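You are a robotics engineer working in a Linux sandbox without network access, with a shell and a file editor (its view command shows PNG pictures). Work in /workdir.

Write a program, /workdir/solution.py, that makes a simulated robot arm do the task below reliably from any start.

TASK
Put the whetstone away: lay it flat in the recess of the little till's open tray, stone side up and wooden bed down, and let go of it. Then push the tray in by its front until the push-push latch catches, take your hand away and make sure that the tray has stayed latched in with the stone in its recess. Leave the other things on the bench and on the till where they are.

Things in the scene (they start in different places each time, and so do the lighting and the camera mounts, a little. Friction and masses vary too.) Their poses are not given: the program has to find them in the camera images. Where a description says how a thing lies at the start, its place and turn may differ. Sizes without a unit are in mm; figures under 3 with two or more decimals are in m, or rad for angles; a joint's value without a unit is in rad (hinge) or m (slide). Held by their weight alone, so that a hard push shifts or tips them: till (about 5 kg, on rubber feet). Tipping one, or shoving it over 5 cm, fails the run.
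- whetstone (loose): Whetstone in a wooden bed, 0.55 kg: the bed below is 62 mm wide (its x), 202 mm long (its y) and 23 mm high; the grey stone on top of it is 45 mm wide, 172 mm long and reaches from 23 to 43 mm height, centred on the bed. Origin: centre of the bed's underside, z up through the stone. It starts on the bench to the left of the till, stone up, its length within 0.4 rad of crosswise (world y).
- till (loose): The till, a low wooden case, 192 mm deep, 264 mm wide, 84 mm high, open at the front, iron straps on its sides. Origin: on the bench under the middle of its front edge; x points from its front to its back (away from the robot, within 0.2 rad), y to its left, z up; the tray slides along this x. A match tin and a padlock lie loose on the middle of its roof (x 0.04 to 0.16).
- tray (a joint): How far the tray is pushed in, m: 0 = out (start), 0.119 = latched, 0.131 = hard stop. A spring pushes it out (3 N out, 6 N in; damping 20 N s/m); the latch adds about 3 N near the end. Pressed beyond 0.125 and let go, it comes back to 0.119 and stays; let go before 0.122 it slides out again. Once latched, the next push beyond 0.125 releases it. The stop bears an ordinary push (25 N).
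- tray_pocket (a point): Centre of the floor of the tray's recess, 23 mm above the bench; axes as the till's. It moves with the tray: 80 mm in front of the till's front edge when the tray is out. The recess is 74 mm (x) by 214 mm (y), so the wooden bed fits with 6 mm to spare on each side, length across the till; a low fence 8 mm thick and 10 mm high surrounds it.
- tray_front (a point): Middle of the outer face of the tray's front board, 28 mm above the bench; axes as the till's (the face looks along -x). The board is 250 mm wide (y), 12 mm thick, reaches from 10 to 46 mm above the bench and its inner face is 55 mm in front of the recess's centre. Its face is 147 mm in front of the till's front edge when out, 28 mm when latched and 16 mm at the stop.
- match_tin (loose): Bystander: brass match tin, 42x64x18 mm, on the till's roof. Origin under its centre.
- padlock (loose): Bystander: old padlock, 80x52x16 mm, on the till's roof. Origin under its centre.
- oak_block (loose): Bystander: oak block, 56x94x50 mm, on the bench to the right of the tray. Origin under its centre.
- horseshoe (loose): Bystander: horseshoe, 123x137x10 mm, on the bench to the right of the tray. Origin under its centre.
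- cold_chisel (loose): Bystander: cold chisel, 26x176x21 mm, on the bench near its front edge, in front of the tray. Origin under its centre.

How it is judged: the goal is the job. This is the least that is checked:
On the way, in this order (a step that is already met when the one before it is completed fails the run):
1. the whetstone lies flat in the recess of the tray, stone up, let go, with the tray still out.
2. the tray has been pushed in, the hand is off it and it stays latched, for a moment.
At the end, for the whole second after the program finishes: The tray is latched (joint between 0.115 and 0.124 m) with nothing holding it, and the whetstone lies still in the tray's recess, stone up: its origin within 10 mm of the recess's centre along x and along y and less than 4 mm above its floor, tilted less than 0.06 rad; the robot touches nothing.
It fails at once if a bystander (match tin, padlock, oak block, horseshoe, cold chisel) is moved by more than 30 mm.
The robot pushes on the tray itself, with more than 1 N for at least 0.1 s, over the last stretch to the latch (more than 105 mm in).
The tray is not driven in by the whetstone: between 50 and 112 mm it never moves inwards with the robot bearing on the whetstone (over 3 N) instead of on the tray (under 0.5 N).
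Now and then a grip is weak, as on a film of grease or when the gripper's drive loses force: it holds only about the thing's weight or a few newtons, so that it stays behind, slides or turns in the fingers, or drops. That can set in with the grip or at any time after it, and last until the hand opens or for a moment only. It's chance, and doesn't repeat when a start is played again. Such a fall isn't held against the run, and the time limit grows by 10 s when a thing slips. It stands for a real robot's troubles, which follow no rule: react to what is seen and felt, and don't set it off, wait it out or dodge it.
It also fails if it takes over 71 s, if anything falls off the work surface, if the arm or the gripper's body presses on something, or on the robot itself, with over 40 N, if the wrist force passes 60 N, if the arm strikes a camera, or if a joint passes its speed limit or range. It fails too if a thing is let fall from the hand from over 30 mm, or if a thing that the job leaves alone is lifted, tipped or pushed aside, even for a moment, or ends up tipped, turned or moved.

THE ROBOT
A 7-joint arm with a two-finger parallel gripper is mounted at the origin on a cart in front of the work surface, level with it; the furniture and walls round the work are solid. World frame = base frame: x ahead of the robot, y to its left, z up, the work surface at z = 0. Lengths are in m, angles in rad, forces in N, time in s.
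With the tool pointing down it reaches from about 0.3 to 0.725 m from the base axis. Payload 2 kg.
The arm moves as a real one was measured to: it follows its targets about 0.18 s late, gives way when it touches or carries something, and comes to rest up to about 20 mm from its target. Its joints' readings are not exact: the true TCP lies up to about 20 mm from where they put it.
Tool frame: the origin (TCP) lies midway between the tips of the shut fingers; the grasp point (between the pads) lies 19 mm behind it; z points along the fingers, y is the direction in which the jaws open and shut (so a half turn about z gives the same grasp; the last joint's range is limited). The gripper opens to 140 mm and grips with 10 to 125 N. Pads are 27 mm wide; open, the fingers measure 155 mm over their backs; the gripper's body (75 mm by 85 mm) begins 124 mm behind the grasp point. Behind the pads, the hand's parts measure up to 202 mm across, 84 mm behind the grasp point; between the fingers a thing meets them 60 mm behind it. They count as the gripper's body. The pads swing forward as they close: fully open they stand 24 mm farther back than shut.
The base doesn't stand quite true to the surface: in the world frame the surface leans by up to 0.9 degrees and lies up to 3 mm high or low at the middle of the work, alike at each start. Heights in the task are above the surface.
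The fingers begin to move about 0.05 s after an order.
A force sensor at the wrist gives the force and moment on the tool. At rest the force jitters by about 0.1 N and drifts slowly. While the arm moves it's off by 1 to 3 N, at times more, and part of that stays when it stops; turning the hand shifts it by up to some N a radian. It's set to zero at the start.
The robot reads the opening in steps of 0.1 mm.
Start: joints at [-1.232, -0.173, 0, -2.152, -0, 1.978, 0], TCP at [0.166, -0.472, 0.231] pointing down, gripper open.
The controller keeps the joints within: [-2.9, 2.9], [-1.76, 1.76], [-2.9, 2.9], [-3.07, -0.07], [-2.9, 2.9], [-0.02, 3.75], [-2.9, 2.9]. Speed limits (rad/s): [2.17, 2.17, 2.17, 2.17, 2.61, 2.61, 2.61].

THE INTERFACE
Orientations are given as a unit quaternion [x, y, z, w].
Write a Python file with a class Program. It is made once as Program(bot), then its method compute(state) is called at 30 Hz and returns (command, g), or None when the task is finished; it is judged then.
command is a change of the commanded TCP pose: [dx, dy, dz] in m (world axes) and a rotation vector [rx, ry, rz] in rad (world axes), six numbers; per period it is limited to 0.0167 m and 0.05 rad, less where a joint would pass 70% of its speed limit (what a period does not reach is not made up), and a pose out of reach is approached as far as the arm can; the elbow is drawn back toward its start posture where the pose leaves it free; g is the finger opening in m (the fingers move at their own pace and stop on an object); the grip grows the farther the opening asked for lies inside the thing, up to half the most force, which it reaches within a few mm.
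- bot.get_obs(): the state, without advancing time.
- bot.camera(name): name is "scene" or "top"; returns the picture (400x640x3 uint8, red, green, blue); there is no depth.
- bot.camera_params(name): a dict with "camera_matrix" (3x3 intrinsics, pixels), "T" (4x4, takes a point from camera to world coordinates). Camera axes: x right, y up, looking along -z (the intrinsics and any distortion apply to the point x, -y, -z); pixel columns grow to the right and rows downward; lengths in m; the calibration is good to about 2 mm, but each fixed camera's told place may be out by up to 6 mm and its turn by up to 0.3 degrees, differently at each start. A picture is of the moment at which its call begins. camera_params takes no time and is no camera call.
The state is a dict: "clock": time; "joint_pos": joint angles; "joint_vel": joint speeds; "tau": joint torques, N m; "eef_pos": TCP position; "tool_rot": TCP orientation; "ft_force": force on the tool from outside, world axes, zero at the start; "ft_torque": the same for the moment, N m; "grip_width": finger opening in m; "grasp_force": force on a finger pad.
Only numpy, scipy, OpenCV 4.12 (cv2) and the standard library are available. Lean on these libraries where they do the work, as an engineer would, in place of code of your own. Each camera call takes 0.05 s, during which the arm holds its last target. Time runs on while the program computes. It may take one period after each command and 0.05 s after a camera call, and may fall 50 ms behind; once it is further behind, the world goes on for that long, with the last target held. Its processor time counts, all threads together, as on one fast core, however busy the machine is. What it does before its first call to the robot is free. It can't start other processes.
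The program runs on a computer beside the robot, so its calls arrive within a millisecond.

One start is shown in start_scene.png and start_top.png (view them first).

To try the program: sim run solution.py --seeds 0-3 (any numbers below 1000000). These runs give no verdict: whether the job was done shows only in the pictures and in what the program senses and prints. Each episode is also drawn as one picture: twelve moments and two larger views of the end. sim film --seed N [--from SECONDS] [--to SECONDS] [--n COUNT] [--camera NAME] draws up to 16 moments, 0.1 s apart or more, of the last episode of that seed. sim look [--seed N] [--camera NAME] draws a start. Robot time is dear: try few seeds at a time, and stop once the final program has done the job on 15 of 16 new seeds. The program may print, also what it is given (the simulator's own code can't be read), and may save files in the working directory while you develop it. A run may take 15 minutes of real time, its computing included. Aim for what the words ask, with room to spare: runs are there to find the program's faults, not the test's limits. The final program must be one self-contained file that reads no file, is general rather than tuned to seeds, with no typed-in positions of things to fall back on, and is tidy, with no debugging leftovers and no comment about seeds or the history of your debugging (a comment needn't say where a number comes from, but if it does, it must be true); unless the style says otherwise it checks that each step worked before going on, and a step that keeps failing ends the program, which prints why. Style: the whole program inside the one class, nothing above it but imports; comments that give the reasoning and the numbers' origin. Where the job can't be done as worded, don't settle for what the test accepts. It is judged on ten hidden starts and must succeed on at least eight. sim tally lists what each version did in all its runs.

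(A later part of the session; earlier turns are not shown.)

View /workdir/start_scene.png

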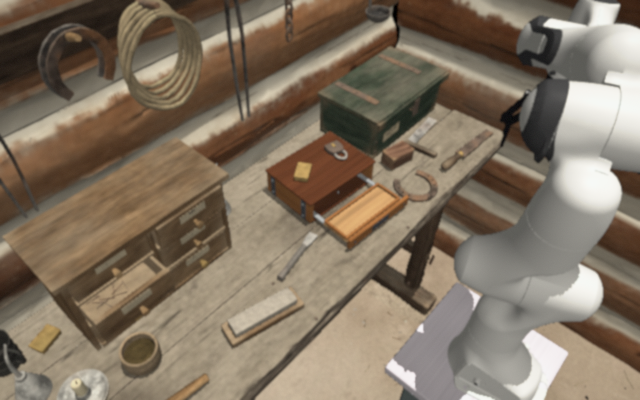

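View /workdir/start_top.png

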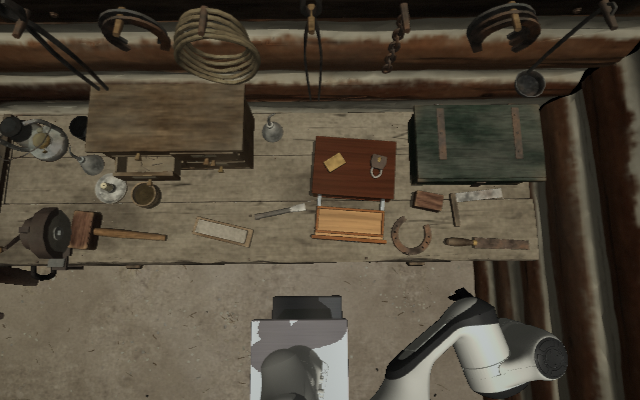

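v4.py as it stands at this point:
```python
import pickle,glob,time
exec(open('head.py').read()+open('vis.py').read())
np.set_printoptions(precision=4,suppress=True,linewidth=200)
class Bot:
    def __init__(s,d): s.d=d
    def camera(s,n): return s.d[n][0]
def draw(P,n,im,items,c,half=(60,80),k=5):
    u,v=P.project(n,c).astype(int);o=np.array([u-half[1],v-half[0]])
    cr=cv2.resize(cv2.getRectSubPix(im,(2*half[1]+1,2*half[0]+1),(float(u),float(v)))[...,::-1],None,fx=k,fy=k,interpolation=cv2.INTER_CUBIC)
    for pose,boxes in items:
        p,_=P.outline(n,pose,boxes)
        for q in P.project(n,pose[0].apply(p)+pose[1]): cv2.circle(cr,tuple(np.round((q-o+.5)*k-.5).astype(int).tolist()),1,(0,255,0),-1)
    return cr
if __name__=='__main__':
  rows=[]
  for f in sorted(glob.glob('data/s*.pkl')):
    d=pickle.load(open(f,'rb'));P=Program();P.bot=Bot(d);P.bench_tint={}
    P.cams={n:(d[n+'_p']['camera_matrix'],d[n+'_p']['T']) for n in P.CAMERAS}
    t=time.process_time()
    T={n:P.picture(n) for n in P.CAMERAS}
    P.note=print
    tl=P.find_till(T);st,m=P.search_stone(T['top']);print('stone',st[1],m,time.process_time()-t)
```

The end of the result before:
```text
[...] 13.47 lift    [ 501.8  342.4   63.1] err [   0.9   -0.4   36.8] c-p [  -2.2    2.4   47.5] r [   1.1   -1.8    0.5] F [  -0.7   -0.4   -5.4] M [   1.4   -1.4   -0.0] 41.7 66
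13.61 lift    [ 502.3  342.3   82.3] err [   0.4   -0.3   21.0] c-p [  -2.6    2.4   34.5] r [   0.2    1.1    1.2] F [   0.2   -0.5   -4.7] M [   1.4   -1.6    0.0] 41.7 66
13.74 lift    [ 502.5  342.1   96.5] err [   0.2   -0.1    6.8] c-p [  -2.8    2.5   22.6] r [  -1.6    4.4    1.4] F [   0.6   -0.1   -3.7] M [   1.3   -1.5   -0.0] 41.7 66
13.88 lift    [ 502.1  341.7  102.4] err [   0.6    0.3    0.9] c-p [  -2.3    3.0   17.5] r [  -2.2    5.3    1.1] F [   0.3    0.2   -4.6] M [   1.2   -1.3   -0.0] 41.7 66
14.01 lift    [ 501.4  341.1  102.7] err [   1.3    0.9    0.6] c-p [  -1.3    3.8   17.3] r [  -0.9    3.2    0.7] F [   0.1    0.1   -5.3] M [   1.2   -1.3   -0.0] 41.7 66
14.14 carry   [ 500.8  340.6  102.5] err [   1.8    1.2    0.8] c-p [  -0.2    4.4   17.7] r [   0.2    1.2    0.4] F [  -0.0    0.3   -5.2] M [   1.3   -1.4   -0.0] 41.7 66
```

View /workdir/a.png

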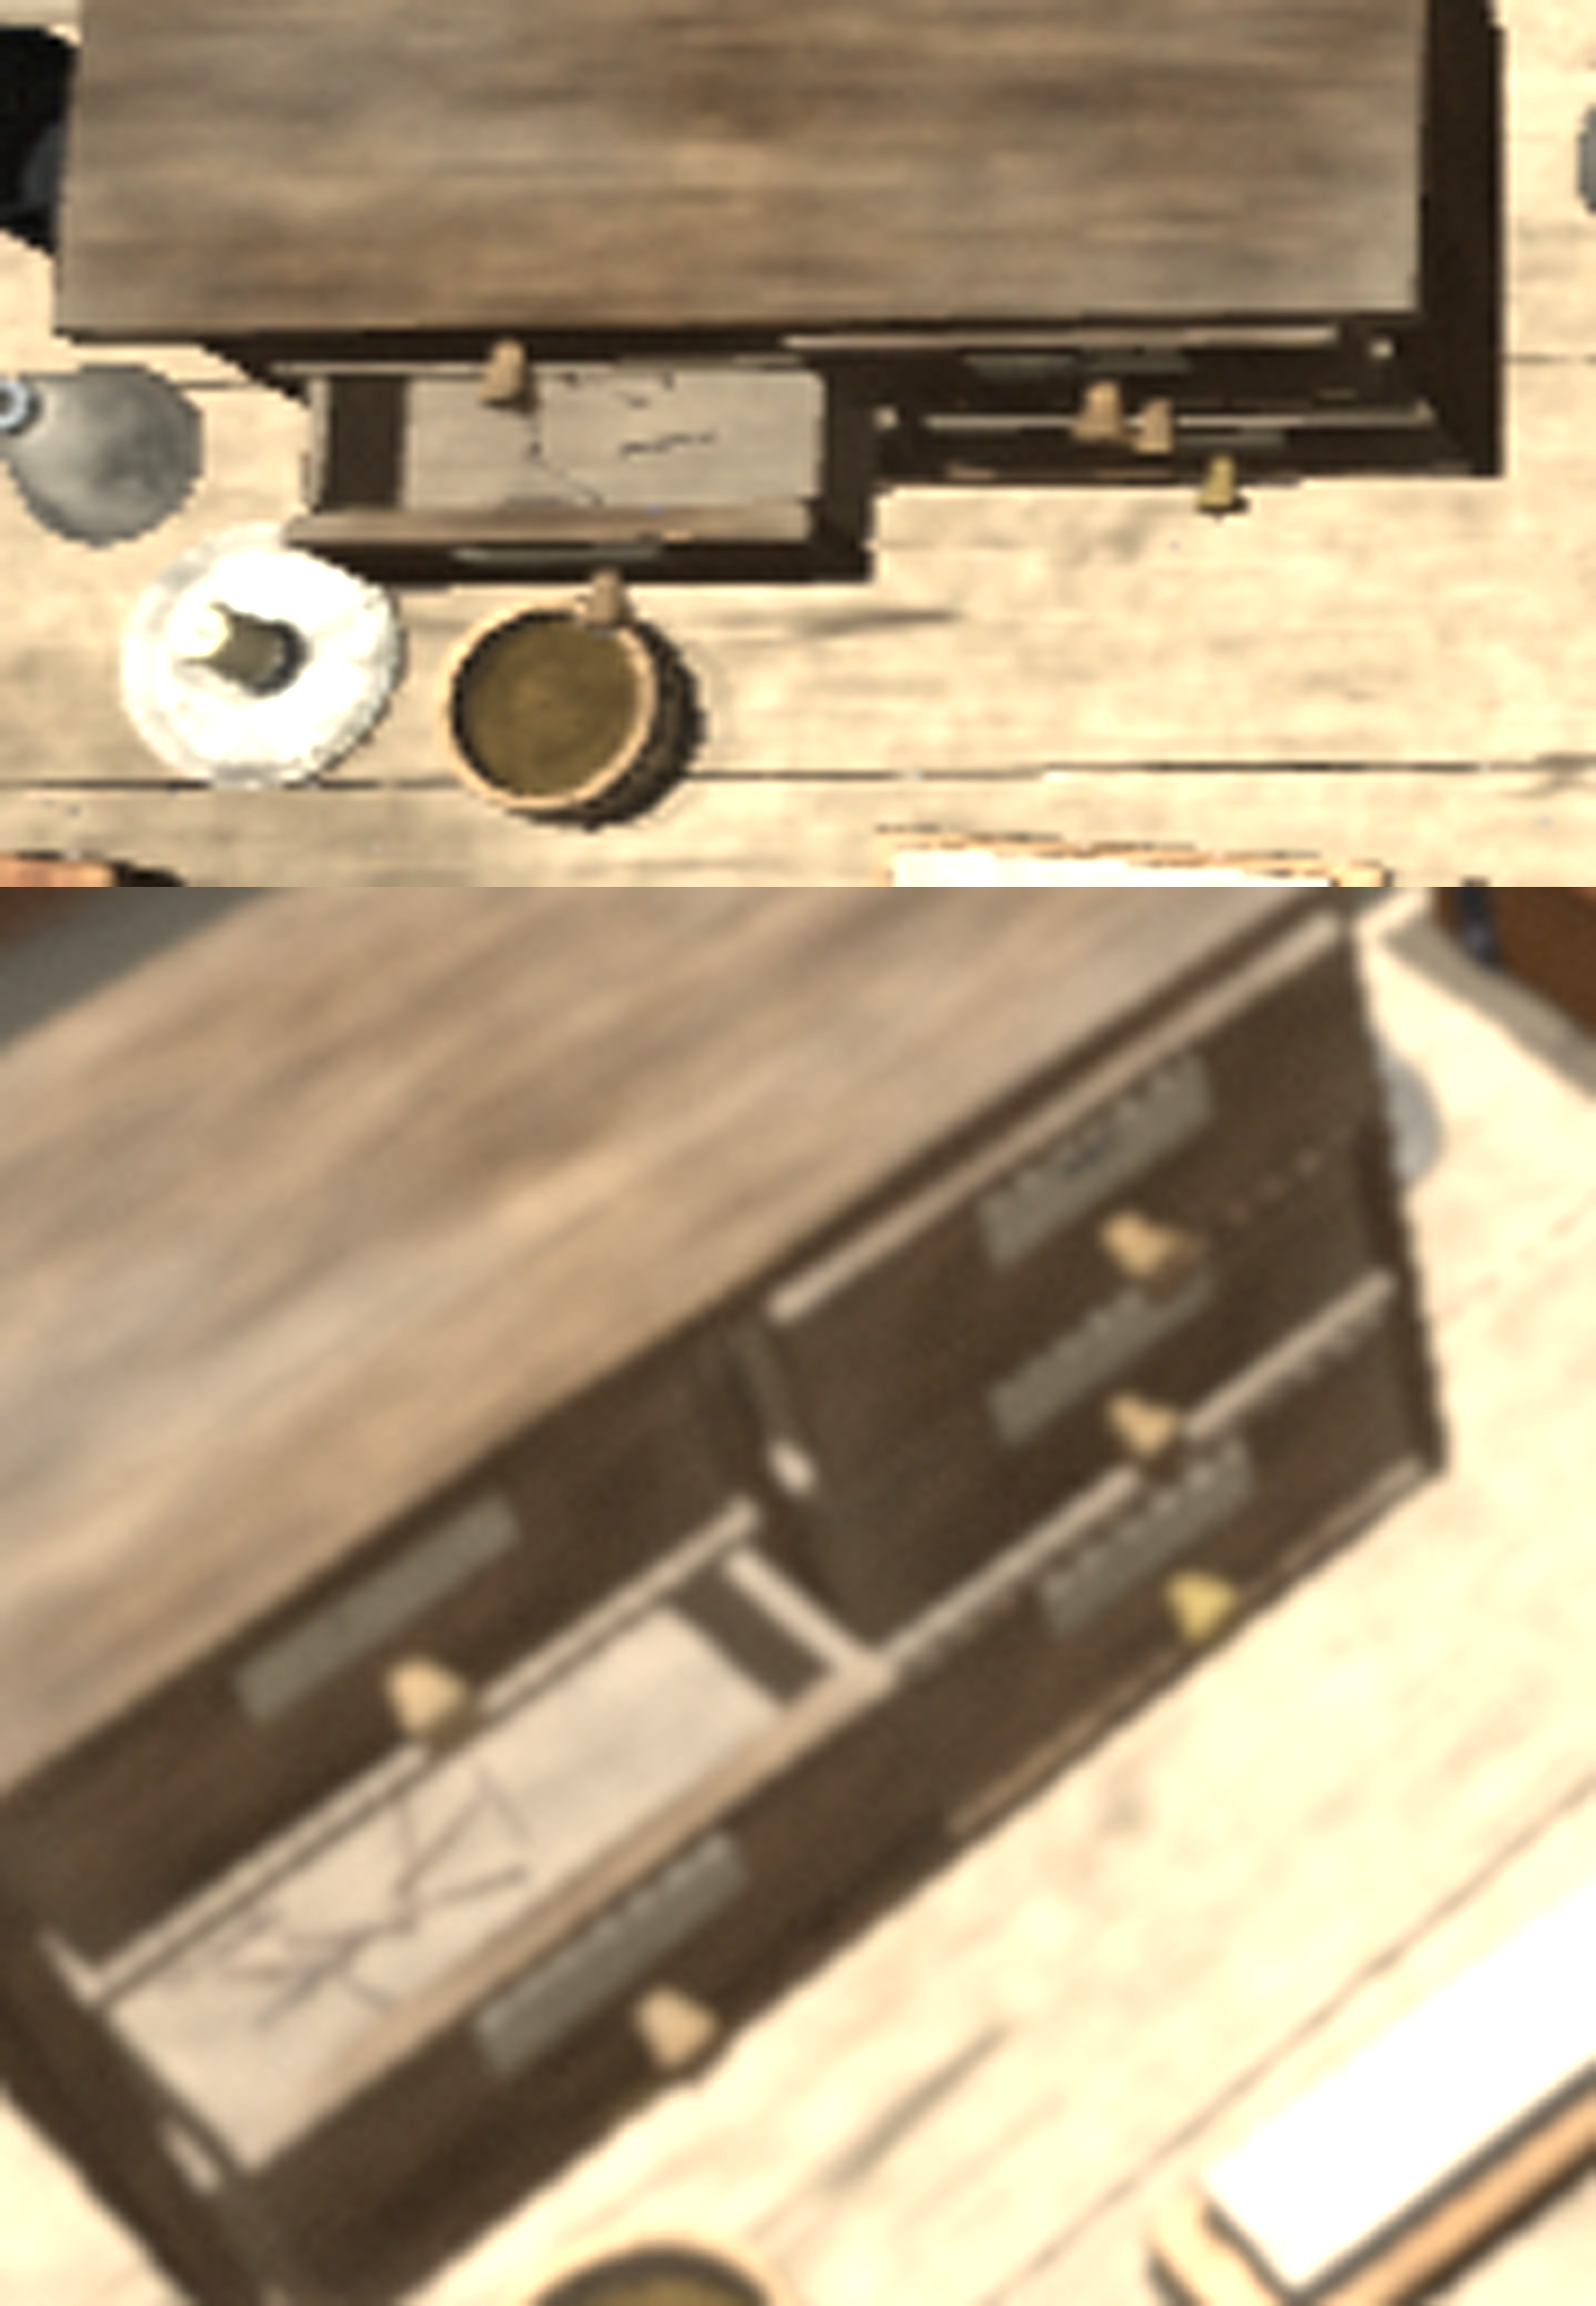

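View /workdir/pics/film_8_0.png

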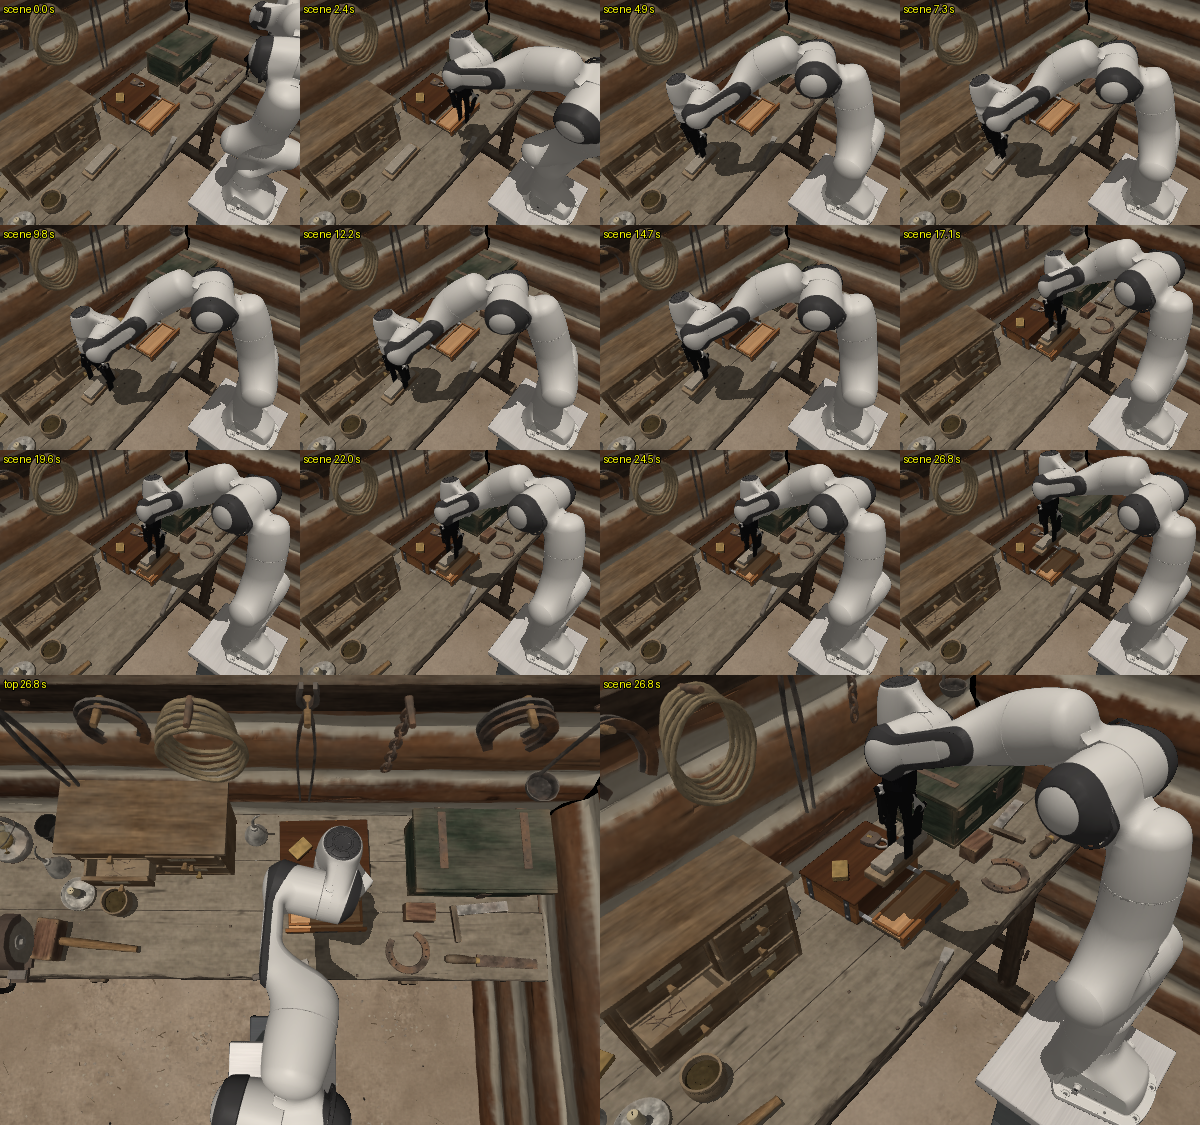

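```bash
cd /workdir; cat > v6.py <<'E'
import pickle,glob,cv2,numpy as np
np.set_printoptions(precision=3,suppress=True)
d=pickle.load(open(sorted(glob.glob('data/s*.pkl'))[5],'rb'))
k=9*1596/1620
def ray(n,u,v):
    p=d[n+'_p'];K=p['camera_matrix'];T=p['T'];r=T[:3,:3]@[(u-K[0,2])/K[0,0],-(v-K[1,2])/K[0,0],-1];return T[:3,3],r/np.linalg.norm(r)
for name,a,b in [('k1',(1098,432),(1160,1260)),('k2',(1152,448),(1158,1437)),('k3',(1218,508),(1212,1617)),('topcorner',(1418,310),(1375,885)),('foot',(1502,475),(1447,1470)),('drawer',(808,535),(890,1675)),('k4',(603,618),(690,2045))]:
    o1,r1=ray('top',90+a[0]/k-.5,120+a[1]/k-.5);o2,r2=ray('scene',70+b[0]/k-.5,190+(b[1]-887)/k-.5)
    t=np.linalg.lstsq(np.c_[r1,-r2],o2-o1,rcond=None)[0];print(name,o1+t[0]*r1,o2+t[1]*r2)
E
python3 v6.py
cat > v7.py <<'E'
import pickle,sys
from v4 import *
rows=[]
for f in ('logs/e1091.pkl','logs/e1092.pkl'):
    log,pics,cams=pickle.load(open(f,'rb'));P=Program();P.cams=cams;P.bench_tint={};P.note=lambda *a:0
    P.bot=Bot({n:[i] for n,i in pics[0][2].items()});T={n:P.picture(n) for n in P.CAMERAS};till=P.find_till(T)['scene']
    r=[];r2=[]
    for tag,st,ims in [pics[i] for i in(2,4,5,6)]:
        P.bot=Bot({n:[i] for n,i in ims.items()});t=P.picture('scene');g=P.greyness(t)
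        p=st['eef_pos'].copy();p[2]=.05
        r.append(draw(P,'scene',cv2.cvtColor((g*255).astype('u1'),8),[],p,(50,50),5))
        r2.append(draw(P,'scene',cv2.cvtColor(np.clip(128+t*400,0,255).astype('u1'),8),[],p,(50,50),5))
    rows+=[np.hstack(r),np.hstack(r2)]
cv2.imwrite('a.png',np.vstack(rows))
E
python3 v7.py
```

View /workdir/a.png

```text
k1 [0.628 0.264 0.218] [0.631 0.266 0.22 ]
k2 [0.645 0.267 0.135] [0.649 0.27  0.136]
k3 [0.644 0.264 0.049] [0.65  0.268 0.051]
topcorner [0.66  0.149 0.249] [0.667 0.154 0.252]
foot [0.668 0.16  0.001] [0.673 0.164 0.003]
drawer [0.605 0.378 0.174] [0.61  0.381 0.176]
k4 [0.586 0.467 0.13 ] [0.589 0.469 0.132]
```

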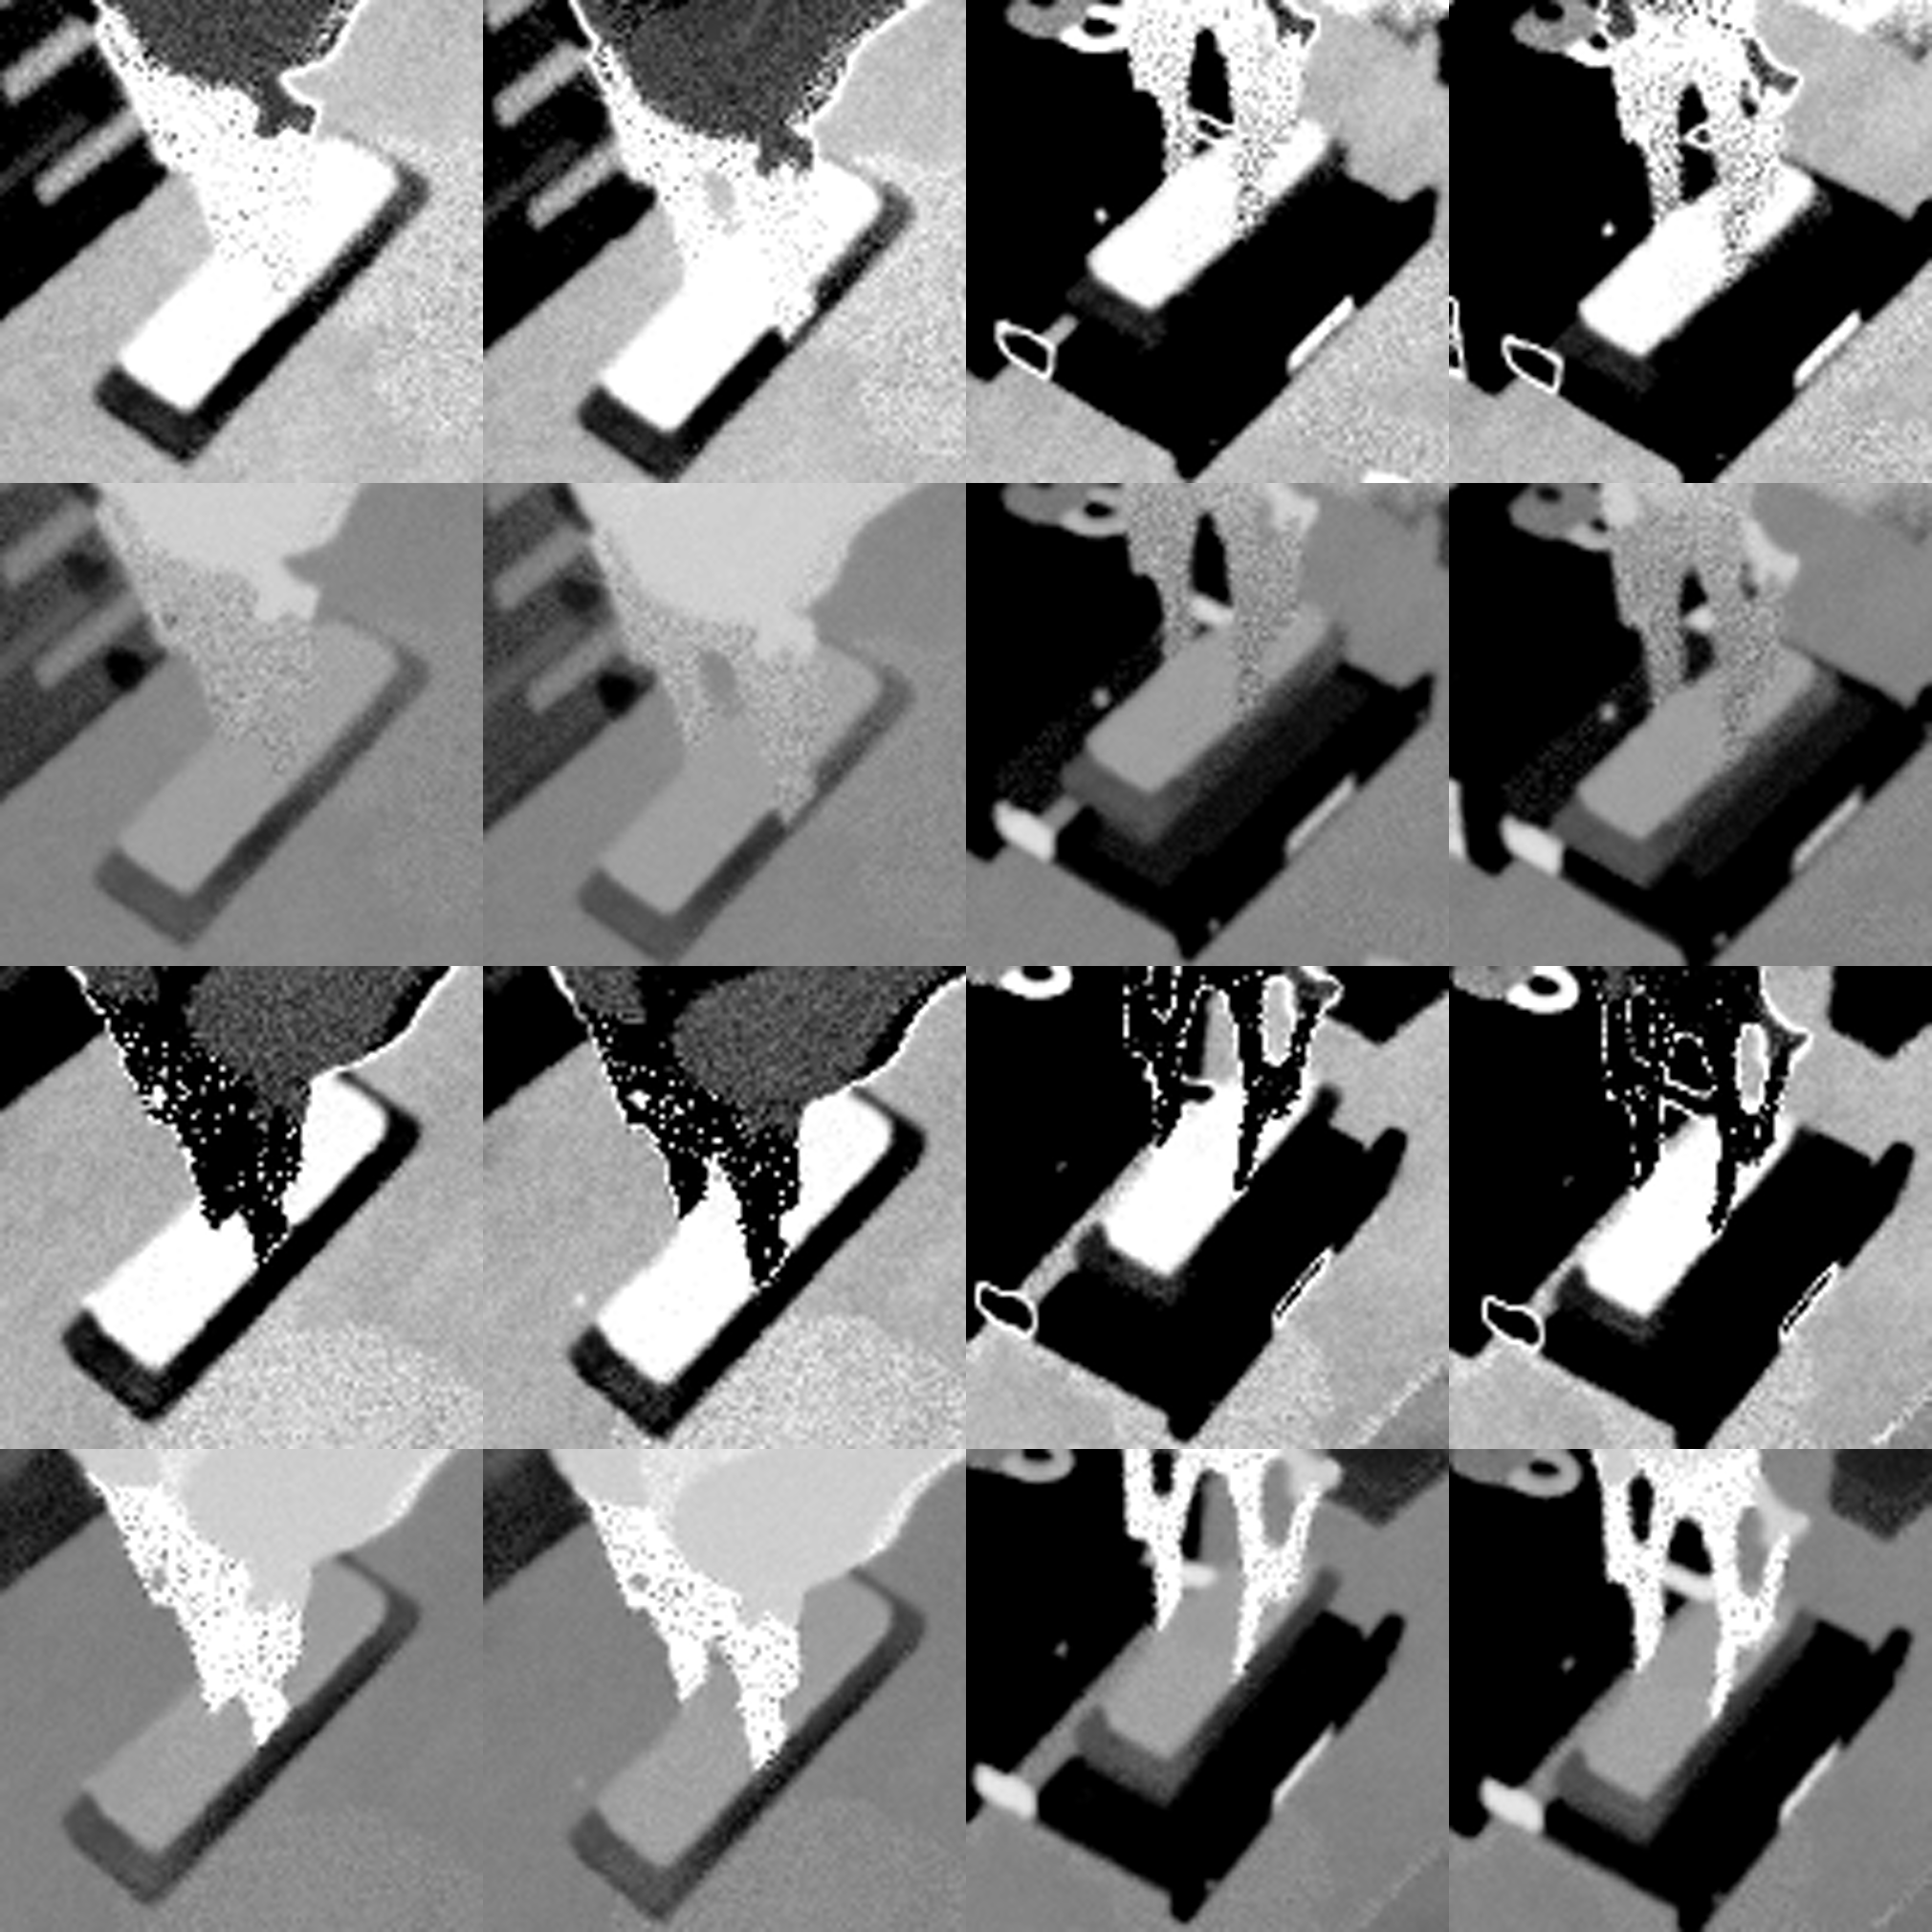

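```bash
cd /workdir; time (for s in $(seq 10 57); do echo $s; done | xargs -P3 -I{} sim look --seed {} --camera top >/dev/null); ls pics | wc -l; python3 -c "
import cv2;print(cv2.imread('pics/look_10.png').shape)"
```

```text
51
(400, 640, 3)

real	1m8.407s
user	0m1.662s
sys	0m0.487s
```

```bash
cd /workdir; cat > v8.py <<'E'
from v4 import *
d=pickle.load(open(sorted(glob.glob('data/s*.pkl'))[5],'rb'));ref=d['top'][0]
sift=cv2.SIFT_create(contrastThreshold=.02);k0,d0=sift.detectAndCompute(ref,None);out=[];th=[]
for s in range(10,58):
    im=cv2.imread('pics/look_%d.png'%s)[...,::-1].copy();k,de=sift.detectAndCompute(im,None)
    m=[a for a,b in cv2.BFMatcher().knnMatch(de,d0,k=2) if a.distance<.8*b.distance]
    H,_=cv2.findHomography(np.float32([k[a.queryIdx].pt for a in m]),np.float32([k0[a.trainIdx].pt for a in m]),cv2.RANSAC,1.5)
    w=cv2.warpPerspective(im,H,(640,400))
    P=Program();P.bot=Bot({'top':[w]});P.bench_tint={};P.CAMERAS=('top',);P.cams={'top':(d['top_p']['camera_matrix'],d['top_p']['T'])}
    L=[];P.note=lambda *a:L.append(a[1])
    t=P.picture('top');tl=P.find_till({'top':t})['top'];st,mm=P.search_stone(t);st,c=P.fit({'top':P.greyness(t)},st,[P.STONE],[.01,.01,0,0,0,.12])
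    out.append([s,*st[1][:2],st[0].as_rotvec()[2],mm,c,*tl[1][:2],tl[0].as_rotvec()[2],*L]);th.append(w[120:280,130:450,::-1])
o=np.array(out);print(o[np.argsort(o[:,1])].round(3));print(o.min(0),o.max(0))
cv2.imwrite('a.png',np.vstack([np.hstack(th[i:i+6]) for i in range(0,48,6)]))
E
python3 v8.py
```

View /workdir/a.png

```text
[ WARN:0@16.094] global loadsave.cpp:275 findDecoder imread_('pics/look_50.png'): can't open/read file: check file path/integrity
Traceback (most recent call last):
  File "/workdir/v8.py", line 5, in <module>
    im=cv2.imread('pics/look_%d.png'%s)[...,::-1].copy();k,de=sift.detectAndCompute(im,None)
       ~~~~~~~~~~~~~~~~~~~~~~~~~~~~~~~~^^^^^^^^^^
TypeError: 'NoneType' object is not subscriptable
```

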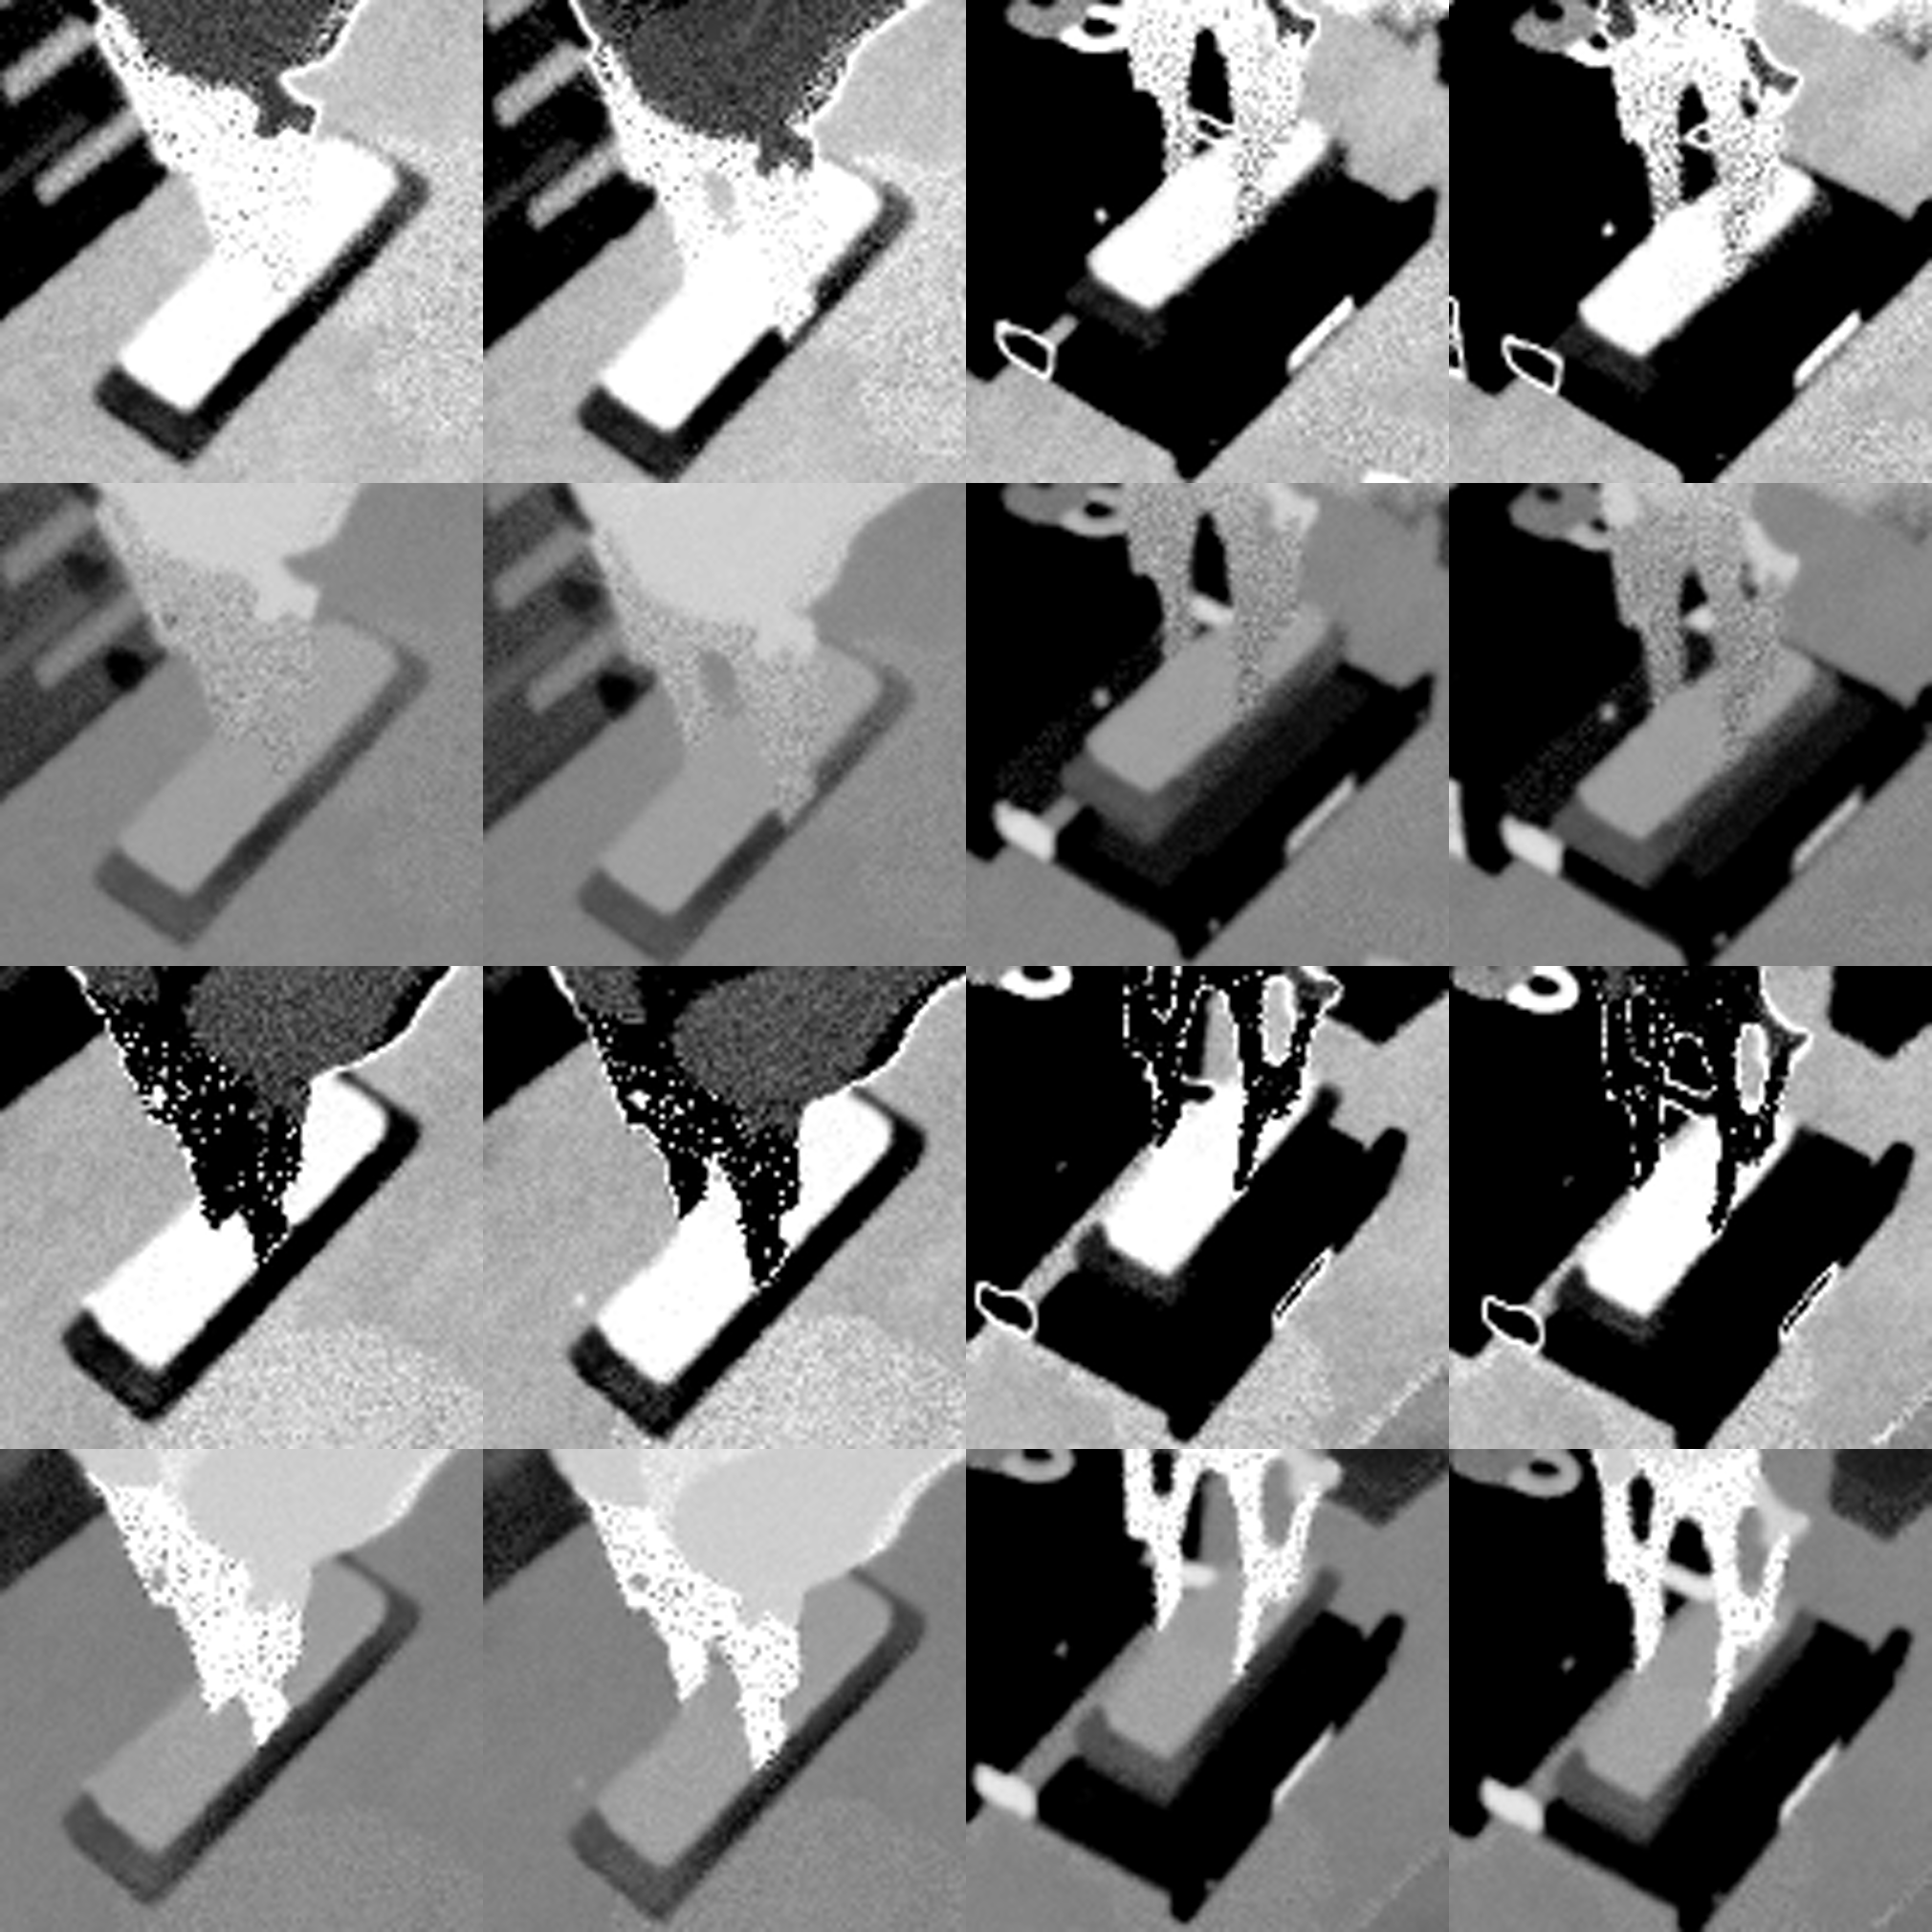

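```bash
cd /workdir; ls pics | tr '\n' ' '; sim look --seed 50 --camera top; python3 v8.py
```

View /workdir/a.png

```text
film_8_0.png film_8_1.png look_1.png look_10.png look_11.png look_12.png look_13.png look_14.png look_15.png look_16.png look_17.png look_18.png look_19.png look_2.png look_20.png look_21.png look_22.png look_23.png look_24.png look_25.png look_26.png look_27.png look_28.png look_29.png look_3.png look_30.png look_31.png look_32.png look_33.png look_34.png look_35.png look_36.png look_37.png look_38.png look_39.png look_4.png look_40.png look_41.png look_42.png look_43.png look_44.png look_45.png look_46.png look_47.png look_48.png look_49.png look_5.png look_6.png look_7.png look_8.png look_9.png picture: /workdir/pics/look_50.png
[ WARN:0@16.448] global loadsave.cpp:275 findDecoder imread_('pics/look_51.png'): can't open/read file: check file path/integrity
Traceback (most recent call last):
  File "/workdir/v8.py", line 5, in <module>
    im=cv2.imread('pics/look_%d.png'%s)[...,::-1].copy();k,de=sift.detectAndCompute(im,None)
       ~~~~~~~~~~~~~~~~~~~~~~~~~~~~~~~~^^^^^^^^^^
TypeError: 'NoneType' object is not subscriptable
```

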